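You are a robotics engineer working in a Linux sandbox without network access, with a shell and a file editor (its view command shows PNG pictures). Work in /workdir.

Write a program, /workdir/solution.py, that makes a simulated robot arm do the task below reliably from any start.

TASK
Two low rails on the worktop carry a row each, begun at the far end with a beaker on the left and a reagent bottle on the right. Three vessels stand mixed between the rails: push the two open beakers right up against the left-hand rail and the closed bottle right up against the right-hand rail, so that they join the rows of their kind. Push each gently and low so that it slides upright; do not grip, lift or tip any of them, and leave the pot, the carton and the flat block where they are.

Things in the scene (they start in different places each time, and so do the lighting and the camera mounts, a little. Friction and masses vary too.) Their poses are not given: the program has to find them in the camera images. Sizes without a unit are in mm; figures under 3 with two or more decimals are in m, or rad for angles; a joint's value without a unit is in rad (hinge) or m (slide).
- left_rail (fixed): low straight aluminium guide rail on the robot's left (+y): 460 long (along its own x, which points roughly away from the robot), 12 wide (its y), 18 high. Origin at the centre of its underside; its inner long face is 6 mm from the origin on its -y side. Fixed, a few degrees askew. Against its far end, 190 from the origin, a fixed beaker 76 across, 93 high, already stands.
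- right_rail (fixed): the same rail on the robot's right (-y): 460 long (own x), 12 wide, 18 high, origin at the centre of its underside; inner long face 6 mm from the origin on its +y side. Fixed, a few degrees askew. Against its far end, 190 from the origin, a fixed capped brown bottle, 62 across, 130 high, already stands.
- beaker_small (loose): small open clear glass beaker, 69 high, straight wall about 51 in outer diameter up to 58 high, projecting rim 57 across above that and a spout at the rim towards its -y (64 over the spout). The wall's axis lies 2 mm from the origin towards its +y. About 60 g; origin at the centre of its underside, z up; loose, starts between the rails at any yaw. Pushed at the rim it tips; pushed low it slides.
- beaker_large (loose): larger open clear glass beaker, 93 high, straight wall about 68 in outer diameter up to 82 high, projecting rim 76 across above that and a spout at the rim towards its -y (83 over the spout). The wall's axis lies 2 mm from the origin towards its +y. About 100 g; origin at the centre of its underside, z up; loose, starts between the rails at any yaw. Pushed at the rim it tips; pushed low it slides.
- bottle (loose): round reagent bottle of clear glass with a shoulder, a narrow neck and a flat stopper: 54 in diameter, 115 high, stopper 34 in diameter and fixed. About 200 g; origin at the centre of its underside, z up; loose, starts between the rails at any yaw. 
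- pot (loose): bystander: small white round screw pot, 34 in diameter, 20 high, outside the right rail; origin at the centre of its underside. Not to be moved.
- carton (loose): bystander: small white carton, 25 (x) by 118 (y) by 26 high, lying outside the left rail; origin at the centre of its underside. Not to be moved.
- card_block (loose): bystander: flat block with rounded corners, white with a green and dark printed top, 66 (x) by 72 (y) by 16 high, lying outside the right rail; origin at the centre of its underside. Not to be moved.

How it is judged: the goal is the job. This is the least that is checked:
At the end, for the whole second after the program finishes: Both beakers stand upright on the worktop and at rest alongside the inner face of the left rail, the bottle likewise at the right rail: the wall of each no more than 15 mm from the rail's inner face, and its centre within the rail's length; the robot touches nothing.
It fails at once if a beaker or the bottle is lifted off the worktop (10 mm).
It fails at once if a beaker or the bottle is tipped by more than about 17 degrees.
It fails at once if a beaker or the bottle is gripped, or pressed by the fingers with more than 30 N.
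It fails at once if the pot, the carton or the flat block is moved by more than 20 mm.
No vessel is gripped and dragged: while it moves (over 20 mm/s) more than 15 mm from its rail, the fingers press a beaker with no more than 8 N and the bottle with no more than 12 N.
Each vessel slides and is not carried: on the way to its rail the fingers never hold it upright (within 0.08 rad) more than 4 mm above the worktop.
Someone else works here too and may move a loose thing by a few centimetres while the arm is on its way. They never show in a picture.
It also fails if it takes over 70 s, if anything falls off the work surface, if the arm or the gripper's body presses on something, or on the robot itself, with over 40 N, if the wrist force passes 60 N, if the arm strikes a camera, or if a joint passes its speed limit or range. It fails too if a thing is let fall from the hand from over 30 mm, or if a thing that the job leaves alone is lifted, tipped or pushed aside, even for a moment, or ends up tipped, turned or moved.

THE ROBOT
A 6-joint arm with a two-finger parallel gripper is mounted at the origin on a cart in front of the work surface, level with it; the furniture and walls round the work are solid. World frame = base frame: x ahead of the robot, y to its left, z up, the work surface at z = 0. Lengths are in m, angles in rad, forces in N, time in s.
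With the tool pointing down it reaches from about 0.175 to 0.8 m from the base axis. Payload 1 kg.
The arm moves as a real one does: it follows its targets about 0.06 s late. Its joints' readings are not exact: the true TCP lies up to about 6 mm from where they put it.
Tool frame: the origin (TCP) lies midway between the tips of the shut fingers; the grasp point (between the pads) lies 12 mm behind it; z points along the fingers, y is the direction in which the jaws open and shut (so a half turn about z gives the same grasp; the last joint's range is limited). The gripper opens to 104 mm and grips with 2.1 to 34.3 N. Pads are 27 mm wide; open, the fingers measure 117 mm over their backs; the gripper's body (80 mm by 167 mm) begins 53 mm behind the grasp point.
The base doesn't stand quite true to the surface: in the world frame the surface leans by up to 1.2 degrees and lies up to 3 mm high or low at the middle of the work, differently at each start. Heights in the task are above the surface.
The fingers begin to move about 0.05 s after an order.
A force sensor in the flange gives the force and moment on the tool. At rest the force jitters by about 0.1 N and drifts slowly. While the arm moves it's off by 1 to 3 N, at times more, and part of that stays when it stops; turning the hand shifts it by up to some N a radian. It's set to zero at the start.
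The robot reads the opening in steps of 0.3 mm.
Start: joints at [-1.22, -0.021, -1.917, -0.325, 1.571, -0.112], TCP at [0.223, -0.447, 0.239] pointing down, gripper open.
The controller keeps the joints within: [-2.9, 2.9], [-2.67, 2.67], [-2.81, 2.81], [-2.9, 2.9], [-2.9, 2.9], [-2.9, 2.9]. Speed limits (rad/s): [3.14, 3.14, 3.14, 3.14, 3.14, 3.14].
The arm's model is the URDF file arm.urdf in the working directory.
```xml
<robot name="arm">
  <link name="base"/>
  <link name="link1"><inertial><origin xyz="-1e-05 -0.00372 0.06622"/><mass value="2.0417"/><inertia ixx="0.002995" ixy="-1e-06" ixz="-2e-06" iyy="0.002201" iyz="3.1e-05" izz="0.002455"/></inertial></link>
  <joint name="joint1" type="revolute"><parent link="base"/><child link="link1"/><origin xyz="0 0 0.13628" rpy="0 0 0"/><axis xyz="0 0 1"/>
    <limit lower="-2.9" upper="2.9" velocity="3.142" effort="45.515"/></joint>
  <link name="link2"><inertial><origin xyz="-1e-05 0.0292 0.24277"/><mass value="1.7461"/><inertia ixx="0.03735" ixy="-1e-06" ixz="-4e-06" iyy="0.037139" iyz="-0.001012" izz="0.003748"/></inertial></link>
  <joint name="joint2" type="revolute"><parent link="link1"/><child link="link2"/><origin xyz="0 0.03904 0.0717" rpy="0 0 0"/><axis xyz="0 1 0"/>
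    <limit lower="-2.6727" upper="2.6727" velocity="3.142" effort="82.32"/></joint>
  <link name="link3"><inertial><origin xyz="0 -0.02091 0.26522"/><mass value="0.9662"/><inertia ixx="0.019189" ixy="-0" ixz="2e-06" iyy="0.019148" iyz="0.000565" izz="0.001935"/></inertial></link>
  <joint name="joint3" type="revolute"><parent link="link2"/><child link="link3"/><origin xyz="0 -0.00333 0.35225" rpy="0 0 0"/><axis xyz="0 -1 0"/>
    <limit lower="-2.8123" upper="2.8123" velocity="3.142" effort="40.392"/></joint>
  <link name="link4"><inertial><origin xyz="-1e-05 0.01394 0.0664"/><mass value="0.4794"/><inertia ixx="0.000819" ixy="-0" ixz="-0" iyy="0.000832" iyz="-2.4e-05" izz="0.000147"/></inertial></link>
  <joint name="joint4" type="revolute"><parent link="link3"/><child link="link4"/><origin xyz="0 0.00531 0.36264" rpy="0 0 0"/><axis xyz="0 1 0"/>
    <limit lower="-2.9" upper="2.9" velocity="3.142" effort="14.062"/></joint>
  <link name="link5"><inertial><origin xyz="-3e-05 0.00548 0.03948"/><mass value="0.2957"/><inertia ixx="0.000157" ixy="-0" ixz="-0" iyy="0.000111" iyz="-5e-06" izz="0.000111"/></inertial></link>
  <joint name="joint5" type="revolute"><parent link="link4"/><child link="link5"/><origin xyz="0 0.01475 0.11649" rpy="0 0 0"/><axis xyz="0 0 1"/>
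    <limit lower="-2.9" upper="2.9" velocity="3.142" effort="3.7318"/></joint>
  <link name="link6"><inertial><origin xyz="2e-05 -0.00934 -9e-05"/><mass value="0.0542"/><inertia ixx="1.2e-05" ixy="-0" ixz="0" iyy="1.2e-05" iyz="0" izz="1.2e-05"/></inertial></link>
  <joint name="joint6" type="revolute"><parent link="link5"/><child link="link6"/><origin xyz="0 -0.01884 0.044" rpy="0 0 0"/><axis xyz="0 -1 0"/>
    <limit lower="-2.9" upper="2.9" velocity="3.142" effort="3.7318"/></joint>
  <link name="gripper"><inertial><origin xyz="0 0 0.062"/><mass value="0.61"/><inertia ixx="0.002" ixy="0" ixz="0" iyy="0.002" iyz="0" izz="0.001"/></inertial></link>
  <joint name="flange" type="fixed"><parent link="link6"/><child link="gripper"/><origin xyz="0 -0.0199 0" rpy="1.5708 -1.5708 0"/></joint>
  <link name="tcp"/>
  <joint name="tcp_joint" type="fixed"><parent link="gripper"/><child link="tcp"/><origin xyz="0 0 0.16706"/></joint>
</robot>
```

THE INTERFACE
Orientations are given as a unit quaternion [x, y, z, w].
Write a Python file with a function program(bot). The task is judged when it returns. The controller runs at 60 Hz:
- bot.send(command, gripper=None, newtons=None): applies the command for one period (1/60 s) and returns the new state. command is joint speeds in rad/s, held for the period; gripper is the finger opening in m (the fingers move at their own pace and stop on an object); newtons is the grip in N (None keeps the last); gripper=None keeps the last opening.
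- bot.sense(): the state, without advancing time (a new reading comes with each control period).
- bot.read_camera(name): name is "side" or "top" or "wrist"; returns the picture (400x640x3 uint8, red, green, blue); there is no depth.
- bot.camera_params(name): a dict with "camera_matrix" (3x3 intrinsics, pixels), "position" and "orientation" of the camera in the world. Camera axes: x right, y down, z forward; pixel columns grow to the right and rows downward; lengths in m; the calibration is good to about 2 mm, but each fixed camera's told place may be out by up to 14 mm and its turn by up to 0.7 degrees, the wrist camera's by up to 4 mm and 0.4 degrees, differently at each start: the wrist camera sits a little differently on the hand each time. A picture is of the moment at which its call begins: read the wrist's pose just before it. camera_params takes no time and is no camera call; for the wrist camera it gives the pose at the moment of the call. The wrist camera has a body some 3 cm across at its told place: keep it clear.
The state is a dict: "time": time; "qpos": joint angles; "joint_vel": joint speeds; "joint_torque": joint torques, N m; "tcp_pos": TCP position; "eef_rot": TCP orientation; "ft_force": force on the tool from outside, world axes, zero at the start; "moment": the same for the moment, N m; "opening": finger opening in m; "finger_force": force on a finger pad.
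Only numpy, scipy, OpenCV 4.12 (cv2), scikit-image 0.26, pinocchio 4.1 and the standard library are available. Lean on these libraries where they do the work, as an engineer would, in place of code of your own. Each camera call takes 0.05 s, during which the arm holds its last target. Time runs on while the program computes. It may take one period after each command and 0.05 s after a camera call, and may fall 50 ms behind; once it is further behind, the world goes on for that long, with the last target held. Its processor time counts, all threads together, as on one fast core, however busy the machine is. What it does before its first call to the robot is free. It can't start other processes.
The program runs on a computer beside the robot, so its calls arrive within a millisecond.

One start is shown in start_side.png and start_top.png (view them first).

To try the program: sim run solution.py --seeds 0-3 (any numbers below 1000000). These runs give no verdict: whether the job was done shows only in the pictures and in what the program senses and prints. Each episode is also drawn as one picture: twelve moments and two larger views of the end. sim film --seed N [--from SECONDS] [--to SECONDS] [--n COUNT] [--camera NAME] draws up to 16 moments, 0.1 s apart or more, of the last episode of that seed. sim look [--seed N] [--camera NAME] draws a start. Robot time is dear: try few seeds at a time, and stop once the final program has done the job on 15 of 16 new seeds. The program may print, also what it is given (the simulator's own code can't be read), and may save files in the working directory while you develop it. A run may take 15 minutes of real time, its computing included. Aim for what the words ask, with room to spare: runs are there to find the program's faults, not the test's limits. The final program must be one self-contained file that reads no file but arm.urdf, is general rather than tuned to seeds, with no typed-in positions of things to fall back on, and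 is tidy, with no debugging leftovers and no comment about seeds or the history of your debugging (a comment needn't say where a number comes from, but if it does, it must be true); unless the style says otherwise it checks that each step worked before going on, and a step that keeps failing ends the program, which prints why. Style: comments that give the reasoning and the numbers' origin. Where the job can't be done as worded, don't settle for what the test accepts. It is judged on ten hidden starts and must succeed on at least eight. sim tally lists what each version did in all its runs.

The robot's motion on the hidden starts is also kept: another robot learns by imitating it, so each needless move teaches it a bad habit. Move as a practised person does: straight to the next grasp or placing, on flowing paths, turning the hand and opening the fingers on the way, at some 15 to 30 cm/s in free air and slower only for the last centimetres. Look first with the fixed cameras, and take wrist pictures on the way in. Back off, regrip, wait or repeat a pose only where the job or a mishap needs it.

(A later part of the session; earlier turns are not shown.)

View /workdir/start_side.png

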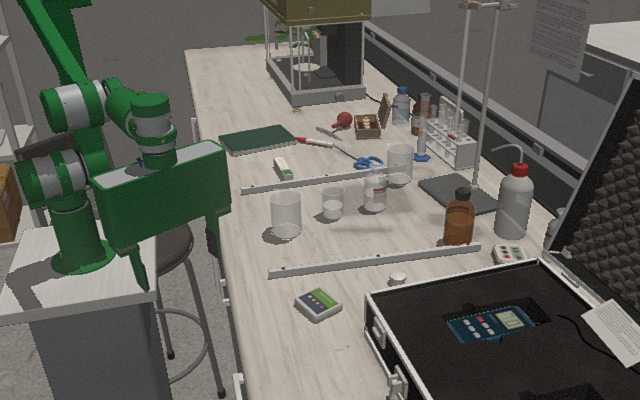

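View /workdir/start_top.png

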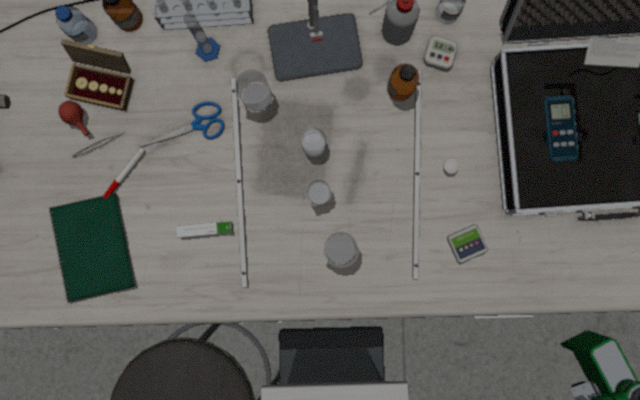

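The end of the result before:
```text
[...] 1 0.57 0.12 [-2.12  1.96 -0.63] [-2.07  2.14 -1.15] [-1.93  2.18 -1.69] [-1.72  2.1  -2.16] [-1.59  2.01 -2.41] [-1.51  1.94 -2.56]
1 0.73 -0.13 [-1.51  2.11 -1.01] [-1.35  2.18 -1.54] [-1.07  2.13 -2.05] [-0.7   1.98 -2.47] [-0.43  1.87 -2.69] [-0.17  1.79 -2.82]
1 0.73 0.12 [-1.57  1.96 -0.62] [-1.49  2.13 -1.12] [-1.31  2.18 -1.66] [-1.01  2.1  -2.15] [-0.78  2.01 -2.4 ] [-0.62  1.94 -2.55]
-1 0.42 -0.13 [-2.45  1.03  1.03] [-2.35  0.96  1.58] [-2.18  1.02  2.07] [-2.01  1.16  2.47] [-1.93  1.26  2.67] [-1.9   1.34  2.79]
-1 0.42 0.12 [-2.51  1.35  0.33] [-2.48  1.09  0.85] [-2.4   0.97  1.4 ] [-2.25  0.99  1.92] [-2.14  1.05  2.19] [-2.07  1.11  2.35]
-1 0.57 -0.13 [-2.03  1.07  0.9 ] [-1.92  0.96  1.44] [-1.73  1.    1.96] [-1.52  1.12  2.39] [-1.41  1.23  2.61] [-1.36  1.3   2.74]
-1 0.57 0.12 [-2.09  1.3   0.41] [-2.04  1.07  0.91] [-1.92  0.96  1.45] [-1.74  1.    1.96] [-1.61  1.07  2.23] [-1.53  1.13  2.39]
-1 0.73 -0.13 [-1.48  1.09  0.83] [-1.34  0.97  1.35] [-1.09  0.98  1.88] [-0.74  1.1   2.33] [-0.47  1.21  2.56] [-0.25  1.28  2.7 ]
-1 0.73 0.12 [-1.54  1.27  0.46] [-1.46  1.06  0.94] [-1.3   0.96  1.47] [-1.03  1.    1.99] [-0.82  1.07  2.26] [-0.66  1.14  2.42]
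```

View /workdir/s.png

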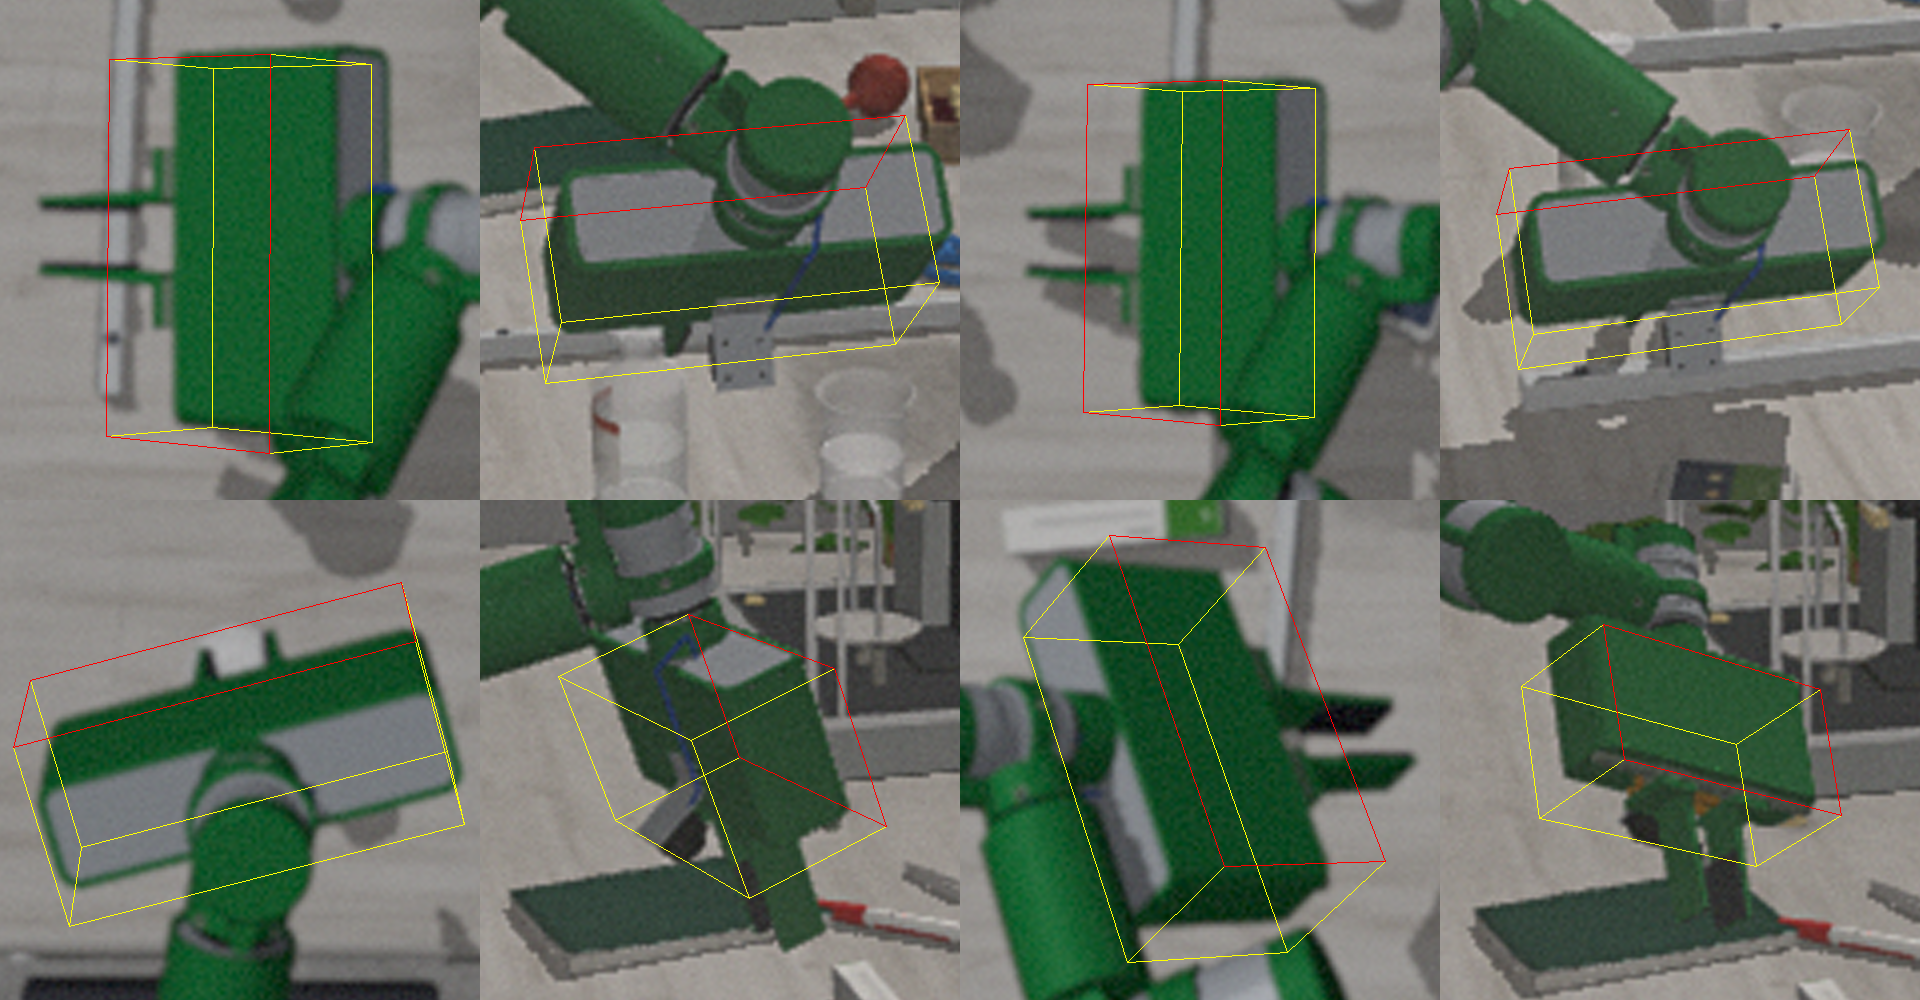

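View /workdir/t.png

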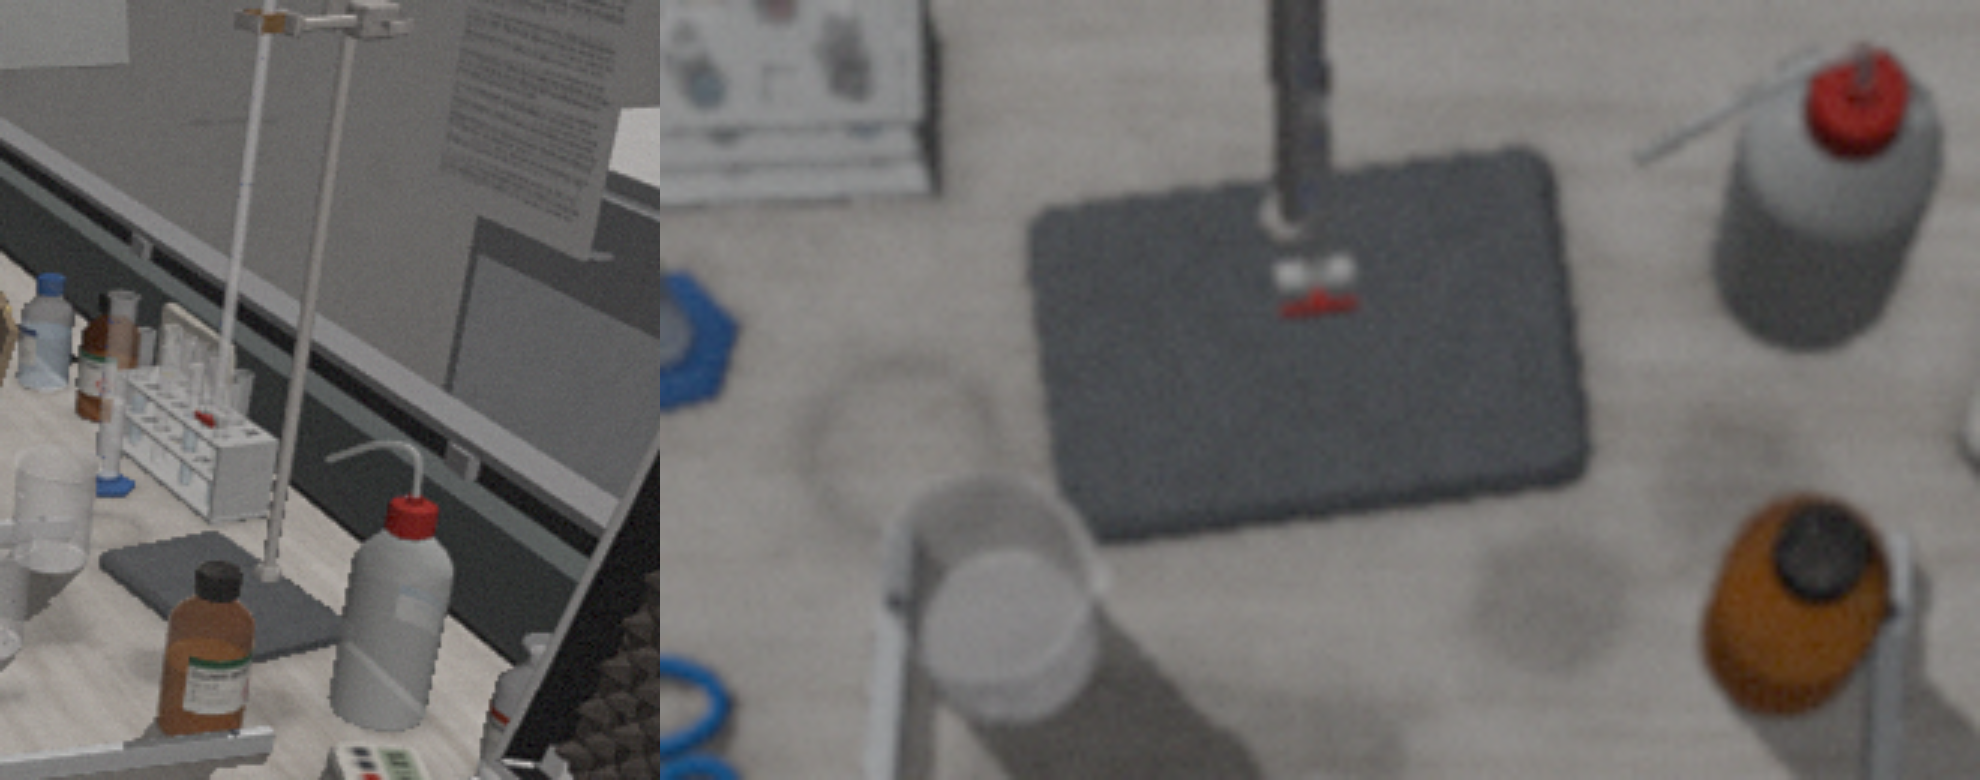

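```bash
cd /workdir; cat > solution.py <<'E'
"""Slide two beakers to the left rail and a bottle to the right rail.

Seeing.  Each rail carries three dark screws.  They give the rails' poses and, through a Kalman
filter, tie the three cameras, the joint readings and the leaning worktop together (Site).  The
glass is too faint to segment, so each vessel is found by sliding its projected outline over
the edge directions of the pictures (Vessel, find_vessels, follow_vessels).

Pushing.  The hand leans back so that its body stays behind the vessel while the fingertips
touch it low down.  The tips are parted by less than half a vessel's width: they cannot close
round it, but two points of contact keep a cylinder centred where one would let it roll off.
The hand is wider than the gaps between the vessels, so the order of the pushes and the arc of
each are planned together (plan).  A push ends when the wrist feels the rail, and a wrist
picture then confirms that the vessel stands against it.

Units are m, rad, N and s.  Heights are above the worktop.
"""
import itertools
from collections import deque

import cv2
import numpy as np
import pinocchio as pin

cv2.setNumThreads(1)        # processor time is counted over all threads

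# ---- The scene (from the task text unless noted) ----
LEFT, RIGHT = 1, -1                     # sign of y on that side
RAIL_HALF_LENGTH, RAIL_HALF_WIDTH, RAIL_HEIGHT = 0.230, 0.006, 0.018
SCREWS = np.array([-0.2, 0.0, 0.2])     # along a rail; measured in the pictures
ROW_START = 0.190                       # the fixed vessels' place along their rails
FIXED = {LEFT: (0.038, 0.047), RIGHT: (0.031, 0.031)}   # their radius; with the spout
TIME_LIMIT = 70.0

# ---- The hand ----
TILT = np.radians(35)       # puts the body 25 mm behind the tips, clear of rims and spouts
TIP_GAP = 0.024             # contacts 21 to 28 degrees either side of the line of the push
PUSH_HEIGHT = 0.015         # of the TCP: the 27 mm wide tips then span 7 to 23 mm
TIP_LEAD = 0.005            # TCP to wall: the tips' corners lead by 8 mm, the wall dips 3 between
TRAVEL_HEIGHT = 0.155       # clears the tallest vessel (130 mm)
# Plan view of the leaning hand, as (front, back, half width) behind the TCP: fingers, then body.
# The body's width is from the task text, the rest from the fixed cameras' pictures of the hand.
FOOTPRINT = ((-0.008, 0.040, 0.022), (0.020, 0.110, 0.0835))

# ---- The motion ----
RATE = 60
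TRAVEL_SPEED, PUSH_SPEED, MEET_SPEED, FEEL_SPEED = 0.28, 0.12, 0.05, 0.016
JOINT_SPEED = 2.4           # three quarters of the limit
STAND_OFF = 0.022           # tips to wall on landing; covers a spout (11 mm) and the map's error
SLANT = 0.025               # the hand comes down, and leaves, slanting by this much
FEEL_ZONE = 0.006           # creep from this far before the rail; the map is good to about 3 mm
RAIL_FORCE = 2.0            # a step in force that means "rail"; creeping, the jitter is 0.3 N
BUMP_FORCE = 9.0            # well above the sensor's 1 to 3 N error in motion
AT_RAIL = 0.007             # largest measured gap that counts as done; 15 mm is allowed
MAX_TRIES = 4               # for one vessel

MODEL = pin.buildModelFromUrdf("arm.urdf")
DATA = MODEL.createData()
TCP = MODEL.getFrameId("tcp")


class Failure(Exception):
    """The job cannot go on."""


class Bump(Exception):
    """The hand met something that it should not have."""


def unit(angle):
    return np.stack([np.cos(angle), np.sin(angle)], -1)


def grid(centre, half, step):
    axes = [np.arange(-h, h + step / 2, step) for h in np.broadcast_to(half, 2)]
    return centre + np.stack(np.meshgrid(*axes, indexing="ij"), -1)


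def project(P, points):
    h = points @ P[:, :3].T + P[:, 3]
    return h[..., :2] / np.maximum(h[..., 2:], 1e-3)


def sample(image, pixels):
    """Interpolate an image at (..., n, 2) pixel positions; zero outside it."""
    flat = np.float32(pixels).reshape(-1, pixels.shape[-2], 2)
    return cv2.remap(image, flat, None, cv2.INTER_LINEAR).reshape(pixels.shape[:-1] + image.shape[2:])


def local_maxima(values, window):
    return values == cv2.dilate(values, np.ones((window, window), np.uint8))


# ======================================== Seeing ========================================

class Picture:
    """One camera picture, with the maps that the detectors need."""

    def __init__(self, bot, name):
        params, q = bot.camera_params(name), bot.sense()["qpos"]
        image = bot.read_camera(name)
        self.name, self.K = name, params["camera_matrix"]
        self.pose = pin.XYZQUATToSE3(np.r_[params["position"], params["orientation"]])
        self.jacobian = np.zeros((6, 6))        # how errors in the joint readings move the camera
        if name == "wrist":
            self.jacobian = (self.pose.toActionMatrixInverse()
                             @ pin.computeFrameJacobian(MODEL, DATA, q, TCP, pin.WORLD))

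        r, g, b = cv2.split(cv2.GaussianBlur(np.float32(image), (0, 0), 0.7))
        robot = np.uint8(g > 1.35 * np.maximum(r, b) + 3)       # the arm is green
        free = cv2.dilate(robot, np.ones((7, 7), np.uint8)) == 0
        grey = (r + g + b) / 3
        self.grey, self.red = grey * free, (r - g) / (r + g + 20)
        # Edge direction as a doubled angle: glass may be lighter or darker than what is behind
        # it.  The strength saturates at 2 grey levels a pixel, a few times the noise, so that a
        # hard shadow counts no more than a faint wall.
        gx = cv2.Sobel(grey, cv2.CV_32F, 1, 0, scale=1 / 8)
        gy = cv2.Sobel(grey, cv2.CV_32F, 0, 1, scale=1 / 8)
        gain = free / (gx * gx + gy * gy + np.float32(2.0 ** 2))
        edges = cv2.merge([(gx * gx - gy * gy) * gain, 2 * gx * gy * gain])
        self.sharp = cv2.GaussianBlur(edges, (0, 0), 0.7)
        self.broad = cv2.GaussianBlur(edges, (0, 0), 1.8 if name == "wrist" else 0.9)


class Site:
    """Kalman estimate of the rails, the worktop's plane and the errors of cameras and joints."""

    RAIL = {LEFT: slice(0, 3), RIGHT: slice(3, 6)}      # x, y, yaw
    PLANE = slice(6, 9)                                 # height at the pivot, slopes in x and y
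    CAMERA = {"top": slice(9, 15), "side": slice(15, 21), "wrist": slice(21, 27)}
    JOINTS = slice(27, 33)
    PIXEL_NOISE = {"top": 0.4, "side": 0.6, "wrist": 1.2}

    def __init__(self):
        self.x = np.zeros(33)
        # The rails start unknown.  The other spreads are about half the task text's bounds;
        # 3 mrad a joint gives its 6 mm or so at the TCP.
        self.cov = np.diag(np.square([0.05, 0.05, 0.1] * 2 + [0.002, 0.01, 0.01]
                                     + ([0.008] * 3 + [0.006] * 3) * 2
                                     + [0.002] * 3 + [0.004] * 3 + [0.003] * 6))
        self.pivot = np.zeros(2)                        # the middle of the work

    def height(self, xy):
        z, *slope = self.x[self.PLANE]
        return z + (xy - self.pivot) @ slope

    def middle(self):
        return (self.x[0:2] + self.x[3:5]) / 2

    def rail(self, side):
        """Middle of the rail's inner face, and the direction of a square push towards it."""
        x, y, yaw = self.x[self.RAIL[side]]
        square = yaw + side * np.pi / 2
        return np.array([x, y]) - RAIL_HALF_WIDTH * unit(square), square

    def from_rail(self, side, xy):
        """Distance from the rail's inner face, and place along the rail."""
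        face, square = self.rail(side)
        return (face - xy) @ unit(square), (xy - face) @ unit(square - side * np.pi / 2)

    def fixed_vessel(self, side):
        face, square = self.rail(side)
        return face + ROW_START * unit(square - side * np.pi / 2) - FIXED[side][0] * unit(square)

    def camera(self, picture, x=None):
        """Matrix that projects (x, y, height above the worktop) into the picture."""
        x = self.x if x is None else x
        z, a, b = x[self.PLANE]
        worktop = np.array([[1, 0, -a, 0], [0, 1, -b, 0], [a, b, 1, z - self.pivot @ (a, b)],
                            [0, 0, 0, 1]])
        error = x[self.CAMERA[picture.name]] + picture.jacobian @ x[self.JOINTS]
        return picture.K @ ((picture.pose * pin.exp6(error)).inverse().homogeneous @ worktop)[:3]

    @staticmethod
    def screws(x):
        rails = x[:6].reshape(2, 3)
        xy = rails[:, None, :2] + SCREWS[:, None] * unit(rails[:, 2])[:, None]
        return np.c_[xy.reshape(6, 2), np.full(6, RAIL_HEIGHT)]

    def spots(self, picture, corner, size):
        """Redraw the picture as a plan at rail height (1 mm cells, indexed [x, y]) and mark the
        dark spots in it.  Returns the spots, the plan and the plan-to-picture homography."""
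        H = self.camera(picture) @ np.array([[0, 0.001, corner[0]], [0.001, 0, corner[1]],
                                             [0, 0, RAIL_HEIGHT], [0, 0, 1]])
        plan = cv2.warpPerspective(picture.grey, H, size[::-1],
                                   flags=cv2.INTER_LINEAR | cv2.WARP_INVERSE_MAP)
        seen = cv2.erode(np.uint8(plan > 0), np.ones((13, 9), np.uint8))
        plan = cv2.GaussianBlur(np.log(plan + 10), (0, 0), 1.2)     # log: the same in shadow
        # A screw head (7 mm) is a dip along the rail, which the rail's own shadow is not.
        # A dip that goes on to either side is a line and no screw.
        dip = np.maximum(np.minimum(np.roll(plan, 7, 0), np.roll(plan, -7, 0)) - plan, 0)
        beside = np.maximum(np.roll(dip, 11, 1), np.roll(dip, -11, 1))
        return np.maximum(dip - beside, 0) * seen, plan, H

    def find_rails(self, top):
        """Try each dark spot in reach as a rail's middle screw: it needs a screw to either side
        and a long edge beside them."""
        corner = np.array([0.15, -0.40])
        spots, plan, _ = self.spots(top, corner, (800, 800))
        peaks = np.argwhere((spots > 0.05) & local_maxima(spots, 9))
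        if not len(peaks):
            raise Failure("the top camera shows no rail screws")
        spots = np.minimum(cv2.dilate(spots, np.ones((5, 3))) / 0.2, 1)
        edges = np.abs(cv2.Sobel(plan, cv2.CV_32F, 1, 0, scale=1 / 8))
        edges = cv2.dilate(np.minimum(edges / 0.02, 1), np.ones((1, 3)))
        yaws = np.radians(np.arange(-10, 10.1, 0.25))       # "a few degrees askew"

        def along_rail(image, places, offset=0.0):
            mm = 1000 * (places[:, None] * unit(yaws)[:, None] + offset * unit(yaws + np.pi / 2)[:, None])
            return sample(image, (peaks[:, None, None] + mm)[..., ::-1])

        length = np.linspace(-RAIL_HALF_LENGTH, RAIL_HALF_LENGTH, 24)
        score = along_rail(spots, SCREWS).sum(-1) + 2 * sum(
            along_rail(edges, length, s * RAIL_HALF_WIDTH).mean(-1) for s in (1, -1))
        places = corner + 0.001 * peaks
        for side in (LEFT, RIGHT):
            own = score * (side * places[:, 1:] > 0)
            i, j = np.unravel_index(own.argmax(), own.shape)
            if own[i, j] < 4:                               # a rail scores 5 to 7
                raise Failure("the top camera shows no rail on one side")
            self.x[self.RAIL[side]] = *places[i], yaws[j]
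        self.pivot = self.middle()

    def register(self, picture):
        """Update the estimate from the screws in a picture; returns how many were used."""
        def predict(x):
            return project(self.camera(picture, x), self.screws(x))

        expected = predict(self.x)
        J = np.stack([predict(self.x + d) - expected for d in 1e-6 * np.eye(len(self.x))], -1) / 1e-6
        noise = self.PIXEL_NOISE[picture.name] ** 2 * np.eye(2)

        def absorb(state, k, miss):
            dx, cov = state
            inverse = np.linalg.inv(J[k] @ cov @ J[k].T + noise)
            gain, e = cov @ J[k].T @ inverse, miss - J[k] @ dx
            return e @ inverse @ e, (dx + gain @ e, cov - gain @ J[k] @ cov)

        prior, sightings = (np.zeros(len(self.x)), self.cov), []
        for k, screw in enumerate(self.screws(self.x)):
            if np.any(np.abs(expected[k] - (320, 200)) > (380, 260)):
                continue
            spots, _, H = self.spots(picture, screw[:2] - 0.06, (121, 121))
            spots = cv2.GaussianBlur(spots, (0, 0), 1)
            for i, j in np.argwhere(((spots > 0.12) & local_maxima(spots, 11))[10:-10, 10:-10]) + 10:
                m = cv2.moments(np.maximum(spots[i - 4:i + 5, j - 4:j + 5] - spots[i, j] / 2, 0))
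                h = H @ [j - 4 + m["m10"] / m["m00"], i - 4 + m["m01"] / m["m00"], 1]
                miss = h[:2] / h[2] - expected[k]
                if absorb(prior, k, miss)[0] < 20:
                    sightings.append((min(spots[i, j], 0.6), k, miss))
        sightings = sorted(sightings, key=lambda s: -s[0])[:14]

        # Some spots are not screws: keep the darkest set that agrees with one pose (4 sigma).
        best = 0, prior, 0
        for first in sightings:
            state, used, score = prior, set(), 0
            for depth, k, miss in [first] + sightings:
                if k not in used:
                    chi2, updated = absorb(state, k, miss)
                    if chi2 < 16:
                        state, score = updated, score + depth * (1 - chi2 / 32)
                        used.add(k)
            if score > best[0]:
                best = score, state, len(used)
        self.x, self.cov = self.x + best[1][0], best[1][1]
        return best[2]


class Vessel:
    """A loose vessel: its shape, its rail, and where its axis was last seen."""

    def __init__(self, name, side, radius, reach, wall, rings, labelled=False):
        self.name, self.side, self.labelled = name, side, labelled
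        self.radius, self.reach = radius, reach         # of the wall; out to the spout
        self.xy, self.tries = None, 0
        angles = np.linspace(0, 2 * np.pi, 28, endpoint=False)
        self.points = np.float32(np.vstack([np.c_[r * unit(angles), np.full(28, h)] for r, h in rings]))
        self.tangents = np.float32(np.tile(np.c_[unit(angles + np.pi / 2), np.zeros(28)], (len(rings), 1)))
        self.wall = np.float32(np.linspace(0.005, wall, 14))

    def gap(self, site):
        return site.from_rail(self.side, self.xy)[0] - self.radius

    def match(self, P, edges, places):
        """How well the edges run along the outline (rings and both flanks) at each place:
        0.3 to 0.7 on the vessel, mostly under 0.2 elsewhere, 0 out of sight."""
        eye = -np.linalg.solve(P[:, :3], P[:, 3])
        to_eye = eye[:2] - places
        distance = np.linalg.norm(to_eye, axis=1, keepdims=True)
        spread = np.arccos(self.radius / np.maximum(distance, self.radius))
        bearing = np.arctan2(to_eye[:, 1:], to_eye[:, :1])
        flanks = places[:, None] + self.radius * unit(bearing + spread * [1, -1])
        P = np.float32(P)
        rings = (np.float32(places) @ P[:, :2].T + P[:, 3])[:, None] + self.points @ P[:, :3].T
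        walls = (np.float32(flanks) @ P[:, :2].T + P[:, 3])[:, :, None] + self.wall[:, None] * P[:, 2]
        h = np.concatenate([rings, walls.reshape(len(places), -1, 3)], 1)
        t = np.vstack([self.tangents @ P[:, :3].T, np.tile(P[:, 2], (2 * len(self.wall), 1))])
        pixels = h[..., :2] / np.maximum(h[..., 2:], 1e-3)
        dx, dy = t[:, 0] - pixels[..., 0] * t[:, 2], t[:, 1] - pixels[..., 1] * t[:, 2]
        e = sample(edges, pixels)
        agree = (e[..., 0] * (dy * dy - dx * dx) - 2 * e[..., 1] * dx * dy) / (dx * dx + dy * dy + 1e-9)
        # Seen from straight above, the flanks shrink to nothing.
        weight = np.clip(distance / self.radius - 1, 0, 1) * np.minimum(3 * distance / eye[2], 1)
        n, weight = len(self.points), weight[:, 0]
        return (agree[:, :n].sum(1) + weight * agree[:, n:].sum(1)) / (n + weight * 2 * len(self.wall))

    def refine(self, views, xy):
        """Best (score, place) within 4 mm, to 1 mm."""
        places = grid(xy, 0.004, 0.001).reshape(-1, 2)
        score = sum(self.match(P, picture.sharp, places) for P, picture in views)
        return float(score.max()), places[score.argmax()]

    def search(self, site, views, centre, half, count):
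        """The best few (score, place) between the rails and clear of the fixed vessels."""
        cells = grid(centre, half, 0.004)
        allowed = np.ones(cells.shape[:2], bool)
        for side in (LEFT, RIGHT):
            allowed &= site.from_rail(side, cells)[0] > self.radius - 0.006
            allowed &= np.linalg.norm(cells - site.fixed_vessel(side), axis=-1) > 0.05
        score = np.full(allowed.shape, -1, np.float32)
        score[allowed] = sum(self.match(P, picture.broad, cells[allowed]) for P, picture in views)
        peaks = local_maxima(score, 5) & allowed
        return [self.refine(views, xy) for xy in cells[peaks][np.argsort(-score[peaks])[:count]]]


def make_vessels():
    """Sizes from the task text.  The rings (radius, height) are the circles that show in the
    wrist pictures: base, liquid level, rim or shoulder, stopper."""
    return [Vessel("small beaker", LEFT, 0.0255, 0.037, 0.058,
                   [(0.024, 0.001), (0.0245, 0.027), (0.028, 0.068)]),
            Vessel("large beaker", LEFT, 0.034, 0.047, 0.082, [(0.033, 0.002), (0.0375, 0.092)]),
            Vessel("bottle", RIGHT, 0.027, 0.027, 0.075,
                   [(0.026, 0.002), (0.026, 0.041), (0.025, 0.079), (0.0165, 0.114)], labelled=True)]


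def red_band(P, picture, xy):
    """0 to 1: does the bottle's red label band (60 to 66 mm up) show here?  In the side view it
    stands out by 0.025 or more even from behind; bare glass gives under 0.01."""
    ring = xy + 0.026 * unit(np.linspace(0, 2 * np.pi, 40))
    points = np.array([np.c_[ring, np.full(40, h)] for h in (0.060, 0.063, 0.066)])
    red = np.sort(sample(picture.red, project(P, points)).max(0))
    return np.clip((red[-6:].mean() - np.median(red) - 0.01) / 0.015, 0, 1)


def share_out(vessels, options):
    """Pick one (score, place) for each vessel, the best sum in which no two overlap.  The small
    beaker's outline fits the bottle quite well, so they cannot each choose alone."""
    pairs = list(itertools.combinations(range(len(vessels)), 2))
    for choice in sorted(itertools.product(*options), key=lambda c: -sum(score for score, _ in c)):
        if all(np.linalg.norm(choice[i][1] - choice[j][1]) > vessels[i].radius + vessels[j].radius - 0.006
               for i, j in pairs):
            return choice
    raise Failure("the three vessels cannot be told apart")


def find_vessels(site, vessels, top, side):
    """Search all the space between the rails."""
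    views = [(site.camera(picture), picture) for picture in (top, side)]
    half = RAIL_HALF_LENGTH, (site.x[1] - site.x[4]) / 2
    options = [[(score + (0.2 * red_band(*views[1], xy) if vessel.labelled else 0), xy)
                for score, xy in vessel.search(site, views, site.middle(), half, 6)]
               for vessel in vessels]
    for vessel, (score, xy) in zip(vessels, share_out(vessels, options)):
        if score < 0.45:                    # the two views together give 0.8 or more
            raise Failure(f"the {vessel.name} cannot be found")
        vessel.xy = xy


def follow_vessels(site, vessels, pictures):
    """Update the map and the vessels' places from new pictures; returns the vessels seen."""
    before = site.middle()
    for picture in pictures:
        if picture.name == "wrist":
            site.register(picture)
    views = [(site.camera(picture), picture) for picture in pictures]
    options = []
    for vessel in vessels:
        vessel.xy = vessel.xy + site.middle() - before      # the map has moved as a whole
        score, xy = vessel.refine(views, vessel.xy)
        stay = (score, xy) if score > 0.25 else (0.25, vessel.xy)       # hidden: leave it be
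        # Someone may have moved it a few centimetres; that takes a clearly better match.
        moved = [] if score > 0.45 * len(views) else vessel.search(site, views, vessel.xy, 0.056, 2)
        options.append([stay] + [(s - 0.08, p) for s, p in moved])
    seen = []
    for vessel, (score, xy) in zip(vessels, share_out(vessels, options)):
        vessel.xy = xy
        if score > 0.25:
            seen.append(vessel)
    return seen


# ======================================= Planning =======================================

class Arcs:
    """The ways to push one vessel to its rail: arcs along which the hand's heading turns evenly
    from a first to a last angle off square.  Arrays are indexed [arc, step]."""

    # Positive is towards the robot, where joint 6 ends at about 40 degrees.  The last angle stays
    # inside the tips' 21 degrees, so that the rail cannot squeeze the vessel out sideways.
    FIRST, LAST = (a.reshape(-1, 1) for a in np.meshgrid(
        np.radians([-48, -40, -32, -24, -16, -8, 0, 8, 16, 24, 32]), np.radians([-16, -8, 0, 8, 16])))
    STEPS = 14

    def __init__(self, site, vessel):
        self.vessel = vessel
        square = site.rail(vessel.side)[1]
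        gap = max(vessel.gap(site), 0.001)
        angle = self.FIRST + (self.LAST - self.FIRST) * np.linspace(0, 1, self.STEPS + 1)
        between = (angle[:, 1:] + angle[:, :-1]) / 2
        stride = gap / self.STEPS / np.cos(between)
        strides = stride[..., None] * unit(square + vessel.side * between)
        self.path = vessel.xy + np.cumsum(np.pad(strides, ((0, 0), (1, 0), (0, 0))), 1)
        self.heading = square + vessel.side * angle
        self.tcp = self.path - (vessel.radius + TIP_LEAD) * unit(self.heading)
        self.landing = self.tcp[:, 0] - STAND_OFF * unit(self.heading[:, 0])
        self.hover = self.landing - SLANT * unit(self.heading[:, 0])
        self.leaving = self.tcp[:, -1] - 2 * SLANT * unit(self.heading[:, -1])
        # Everywhere that the hand is low enough to touch another vessel.
        self.swept = np.concatenate([self.hover[:, None], self.tcp, self.leaving[:, None]], 1)
        self.ahead = unit(np.pad(self.heading, ((0, 0), (1, 1)), mode="edge"))

        # Costs are in metres of extra path: short, square and straight pushes are preferred.
        turn = np.abs(self.LAST - self.FIRST)[:, 0]
        self.cost = stride.sum(1) + 0.02 * np.abs(self.LAST[:, 0]) + 0.004 * turn / gap
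        along = site.from_rail(vessel.side, self.path[:, -1])[1]
        self.cost += 100 * np.maximum(np.abs(along) - (RAIL_HALF_LENGTH - 0.04), 0)
        # The bench is cluttered beyond the rails' far ends: the hand stays this side of them.
        along = site.from_rail(vessel.side, self.swept - FOOTPRINT[1][1] * self.ahead)[1].max(1)
        self.cost += 20 * np.maximum(along + FOOTPRINT[1][2] - RAIL_HALF_LENGTH, 0)

    def clearance(self, places, reach):
        """Least distance [arc, place] of hand and vessel from a cylinder at each of the places."""
        d = places[:, None] - self.swept[:, None]
        ax, ay = self.ahead[:, None, :, 0], self.ahead[:, None, :, 1]
        behind, aside = -d[..., 0] * ax - d[..., 1] * ay, np.abs(d[..., 1] * ax - d[..., 0] * ay)
        hand = np.min([np.hypot(behind - np.clip(behind, front, back), np.maximum(aside - half, 0))
                       for front, back, half in FOOTPRINT], (0, 3))
        glass = np.linalg.norm(places[:, None] - self.path[:, None], axis=-1).min(2) - self.vessel.reach
        return np.minimum(hand, glass) - reach


def crowding(clearance):
    """Cost of passing close by: nothing from 25 mm, and steep below 10 mm."""
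    return 4 * np.maximum(0.025 - clearance, 0) + 60 * np.maximum(0.010 - clearance, 0)


def plan(site, vessels, pose):
    """Choose the order and the arcs for all vessels that are not yet at their rail.

    A vessel is in the way at its start for the pushes before its own and at its end for those
    after, so the cost is a sum over pairs and every combination can be tried at once.
    Returns the first push as (arcs, index, clearance), or None if there is nothing to do."""
    todo = [Arcs(site, v) for v in vessels if v.gap(site) > AT_RAIL]
    if not todo:
        return None
    standing = [(site.fixed_vessel(side), FIXED[side][1]) for side in (LEFT, RIGHT)]
    standing += [(v.xy, v.reach) for v in vessels if v.gap(site) <= AT_RAIL]

    def travel(xy, heading, arcs):
        # Turning the hand by a radian takes as long as 0.15 m of travel.
        return np.hypot(np.linalg.norm(arcs.hover - xy, axis=-1), 0.15 * (arcs.heading[:, 0] - heading))

    room = {a: np.min([a.clearance(xy[None], reach)[:, 0] for xy, reach in standing], 0) for a in todo}
    pairs = list(itertools.permutations(todo, 2))
    before = {(a, b): a.clearance(b.vessel.xy[None], b.vessel.reach) for a, b in pairs}
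    both = {(a, b): crowding(before[a, b]) + crowding(b.clearance(a.path[:, -1], a.vessel.reach)).T
            for a, b in pairs}
    best = np.inf, None, None
    for order in itertools.permutations(todo):
        def spread(cost, *axes):
            return np.expand_dims(cost, [k for k in range(len(order)) if k not in axes])

        total = spread(0.5 * travel(pose[:2], pose[3], order[0]), 0)
        for (i, a), (j, b) in itertools.combinations(enumerate(order), 2):
            link = 0.5 * travel(a.leaving[:, None], a.heading[:, -1:], b) if j == i + 1 else 0
            total = total + spread(both[a, b] + link, i, j)
        total = total + sum(spread(a.cost + crowding(room[a]), i) for i, a in enumerate(order))
        if total.min() < best[0]:
            best = total.min(), order[0], np.unravel_index(total.argmin(), total.shape)[0]
    _, first, k = best
    return first, k, min([room[first][k]] + [before[first, b][k, 0] for b in todo if b is not first])


# ======================================== Moving ========================================

def solve_ik(q, pose):
    """Joint angles near q for (x, y, z, heading, tilt).  The fingers point down and ahead, with
    the wrist camera on top."""
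    goal = pin.rpy.rpyToMatrix(np.pi, -pose[4], pose[3])
    for _ in range(3):
        J = pin.computeFrameJacobian(MODEL, DATA, q, TCP, pin.LOCAL_WORLD_ALIGNED)
        at = DATA.oMf[TCP]
        q = q + np.linalg.solve(J, np.r_[pose[:3] - at.translation, pin.log3(goal @ at.rotation.T)])
    return q


class Arm:
    """Moves a set point (x, y, height, heading, tilt) along straight lines.  Two running means
    lie between it and the joints: they round the corners and ramp the speed, so that one line
    flows into the next and the goal can change on the way."""

    WINDOWS = 12, 9             # periods; 0.28 m/s is reached at 1.4 m/s^2

    def __init__(self, bot, site):
        self.bot, self.site = bot, site
        self.state = bot.sense()
        self.sent = self.state["qpos"].copy()
        self.forces = deque([self.state["ft_force"]] * 24, 24)
        self.calm = self.force()
        pin.framesForwardKinematics(MODEL, DATA, self.sent)
        _, pitch, heading = pin.rpy.matrixToRpy(DATA.oMf[TCP].rotation)
        start = np.r_[DATA.oMf[TCP].translation, heading, -pitch]
        self.q = solve_ik(self.sent, start)
        self.output = np.r_[start, self.q - self.sent]      # world pose, then joint offsets
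        self.halt()

    def halt(self):
        """Drop the rest of the motion: the set point becomes the pose last sent."""
        self.filters = [deque([self.output] * n, n) for n in self.WINDOWS]
        self.pose = self.output[:5] - [0, 0, self.site.height(self.output[:2]), 0, 0]
        self.q_ahead = self.q

    def force(self):
        return (self.forces[-1] + self.forces[-2]) / 2

    def step(self, pose):
        """One control period."""
        self.pose = pose
        value = np.r_[pose + [0, 0, self.site.height(pose[:2]), 0, 0], self.site.x[Site.JOINTS]]
        for window in self.filters:
            window.append(value)
            value = np.mean(window, 0)
        self.output, self.q = value, solve_ik(self.q, value[:5])
        target = self.q - value[5:]
        speed = (target - self.sent) * RATE
        if np.any(np.abs(target) > MODEL.upperPositionLimit - 0.02) or np.abs(speed).max() > 3.0:
            raise Failure("the next pose is out of the arm's range")
        self.state, self.sent = self.bot.send(speed, gripper=TIP_GAP), target
        self.forces.append(self.state["ft_force"])
        if self.output[2] > TRAVEL_HEIGHT - 0.02:
            self.calm = np.mean(self.forces, 0)     # the sensor's offset changes as the hand turns

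    def move(self, goal, speed, guarded=False, until=None):
        """Take the set point to the goal.  Returns True if until() ended the move early."""
        while np.any(goal != self.pose):
            rest = goal - self.pose
            # The share of the rest that one period may cover, for the TCP and for each joint.
            share = min(1, speed / RATE / max(np.linalg.norm(rest[:3]), 1e-9),
                        JOINT_SPEED / RATE / max(np.abs(rest[3:]).max(), 1e-9))
            turn = np.abs(solve_ik(self.q_ahead, self.pose + share * rest) - self.q_ahead).max()
            share *= min(1, JOINT_SPEED / RATE / max(turn, 1e-9))
            pose = goal if share == 1 else self.pose + share * rest
            self.q_ahead = solve_ik(self.q_ahead, pose)
            self.step(pose)
            if guarded and np.linalg.norm(self.force() - self.calm) > BUMP_FORCE:
                self.halt()
                raise Bump
            if until and until():
                self.halt()
                return True
        return False

    def settle(self):
        for _ in range(sum(self.WINDOWS)):
            self.step(self.pose)


def hand_pose(xy, height, heading):
    return np.r_[xy, height, heading, TILT]


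# ======================================== The job ========================================

class Job:
    def __init__(self, bot):
        self.bot, self.site, self.vessels = bot, Site(), make_vessels()
        top, side = Picture(bot, "top"), Picture(bot, "side")
        self.site.find_rails(top)
        if self.site.register(top) < 4 or self.site.register(side) < 2:
            raise Failure("too few rail screws show to line up the fixed cameras")
        find_vessels(self.site, self.vessels, top, side)
        self.arm = Arm(bot, self.site)

    def look(self, *cameras):
        return follow_vessels(self.site, self.vessels, [Picture(self.bot, name) for name in cameras])

    def plan(self):
        return plan(self.site, self.vessels, self.arm.pose)

    def fly_in(self, push):
        """Travel to above the start of the push, looking on the way; returns the updated push."""
        for _ in range(MAX_TRIES):
            arcs, k, _ = push
            self.arm.move(hand_pose(arcs.hover[k], TRAVEL_HEIGHT, arcs.heading[k, 0]), TRAVEL_SPEED)
            self.look("wrist", "top")
            push = self.plan()
            if push is None:
                return None
            arcs, k, _ = push
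            # The way down takes up a small correction; a large one is made while still high.
            if (np.linalg.norm(arcs.hover[k] - self.arm.pose[:2]) < 0.02
                    and abs(arcs.heading[k, 0] - self.arm.pose[3]) < 0.2):
                return push
        raise Failure("the vessels are seen in a new place at every look")

    def land(self, push):
        """Come down behind the vessel and take the last look.  Returns the updated push, or None
        if the hand is no longer in the right place for it."""
        arcs, k, clearance = push
        if clearance < 0:
            raise Failure(f"there is no room for the hand to push the {arcs.vessel.name}")
        landing = hand_pose(arcs.landing[k], PUSH_HEIGHT, arcs.heading[k, 0])
        self.arm.move(landing + [0, 0, 0.03, 0, 0], TRAVEL_SPEED, guarded=True)
        self.arm.move(landing, PUSH_SPEED, guarded=True)
        if arcs.vessel not in self.look("wrist"):
            return None
        push = self.plan()
        if push is None or push[0].vessel is not arcs.vessel or push[2] < 0:
            return None
        arcs, k, _ = push
        way = arcs.tcp[k, 0] - landing[:2]
        ahead, aside = way @ unit(landing[3]), abs(way @ unit(landing[3] + np.pi / 2))
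        return push if aside < ahead and abs(arcs.heading[k, 0] - landing[3]) < 0.3 else None

    def slide(self, push):
        """Push the vessel along its arc until the rail is felt."""
        arcs, k, _ = push
        arm, vessel = self.arm, arcs.vessel
        poses = [hand_pose(xy, PUSH_HEIGHT, heading) for xy, heading in zip(arcs.tcp[k], arcs.heading[k])]
        ahead = np.r_[unit(arcs.heading[k, -1]), 0, 0, 0]

        def rail_felt():
            # Against the force of a moment ago, because the sensor's offset wanders.
            earlier = np.median(list(arm.forces)[:-6], 0)
            return (earlier - arm.force()) @ ahead[:3] > RAIL_FORCE

        try:
            arm.move(poses[0], MEET_SPEED, guarded=True)
            for pose in poses[1:]:
                if (poses[-1] - pose) @ ahead > FEEL_ZONE:
                    slow = np.linalg.norm((pose - poses[0])[:2]) < 0.012      # still meeting it
                    arm.move(pose, MEET_SPEED if slow else PUSH_SPEED, guarded=True)
            if (poses[-1] - arm.pose) @ ahead > FEEL_ZONE:
                arm.move(poses[-1] - FEEL_ZONE * ahead, PUSH_SPEED, guarded=True)
            # The running means need 5 mm of creeping to shed the speed, and with it the jitter.
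            arm.move(arm.pose + 0.004 * ahead, FEEL_SPEED, guarded=True)
            arm.move(poses[-1] + 0.012 * ahead, FEEL_SPEED, guarded=True, until=rail_felt)
        finally:
            if (arm.output[:2] - poses[0][:2]) @ unit(poses[0][3]) > 0:
                vessel.xy = arm.output[:2] + (vessel.radius + TIP_LEAD) * unit(arm.output[3])

    def withdraw(self, check=False):
        """Back out from under the rim, then rise.  The check is made as the tips come free."""
        back = -np.r_[unit(self.arm.pose[3]), 0, 0, 0]
        self.arm.move(self.arm.pose + [0, 0, 0.004, 0, 0] + 0.015 * back, PUSH_SPEED)
        if check:
            self.look("wrist")
        top = self.arm.pose + (2 * SLANT - 0.015) * back
        top[2] = TRAVEL_HEIGHT
        self.arm.move(top, TRAVEL_SPEED)

    def next_push(self):
        """The next push; if there seems to be none, all cameras must agree to that."""
        push = self.plan()
        if push is None:
            self.arm.settle()
            seen = self.look("wrist", "top", "side")
            for vessel in self.vessels:
                if vessel not in seen:
                    raise Failure(f"the {vessel.name} does not show where it was left")
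            push = self.plan()
        return push

    def run(self):
        while (push := self.next_push()) is not None:
            if self.arm.state["time"] > TIME_LIMIT - 10:        # a push takes about 6 s
                raise Failure("time has run out")
            push = self.fly_in(push)
            if push is None:
                continue
            vessel = push[0].vessel
            vessel.tries += 1
            if vessel.tries > MAX_TRIES:
                raise Failure(f"the {vessel.name} is not at its rail after {MAX_TRIES} tries")
            try:
                push = self.land(push)
                if push is None:
                    print(f"The {vessel.name} is not where the hand came down; trying again.")
                else:
                    self.slide(push)
            except Bump:
                print(f"The hand met something while going for the {vessel.name}; trying again.")
            self.withdraw(check=True)


def program(bot):
    job = None
    try:
        job = Job(bot)
        job.run()
        print("Done. Gaps to the rails: " + ", ".join(
            f"{v.name} {1000 * v.gap(job.site):.0f} mm" for v in job.vessels))
    except Failure as reason:
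        print(f"Stopped: {reason}.")
        if job:
            job.arm.halt()
            job.arm.settle()
E
cat > tp.py <<'E'
import pickle,time,numpy as np,solution as s
L=pickle.load(open('data/layouts.pk','rb'));rng=np.random.default_rng(0);allc=[]
for rep in range(6):
  for seed,(x,xy) in L.items():
    S=s.Site();S.x[:6]=x;V=s.make_vessels()
    for v,p in zip(V,xy):v.xy=p.copy()
    if rep:V[rng.integers(3)].xy+=rng.uniform(.02,.04)*s.unit(rng.uniform(0,7))
    pose=np.array([.22,-.45,.24,-1.1,0]);o=[];T=0;cl=1
    while True:
        t=time.time();p=s.plan(S,V,pose);T=max(T,time.time()-t)
        if p is None:break
        a,k,c=p;o.append('%s x%.0f %+3.0f>%+3.0f c%3.0f'%(a.vessel.name[:5],a.vessel.xy[0]*1e3,np.degrees(a.FIRST[k,0]),np.degrees(a.LAST[k,0]),c*1e3));a.vessel.xy=a.path[k,-1];pose=s.hand_pose(a.leaving[k],.15,a.heading[k,-1]);cl=min(cl,c)
    if rep==0 or cl<.005:print(rep,seed,' | '.join(o),'%.3f'%T)
    allc.append(cl)
print(np.percentile(np.array(allc[:36])*1e3,[0,5,25,50]),np.percentile(np.array(allc[36:])*1e3,[0,5,25,50]))
E
python tp.py
```

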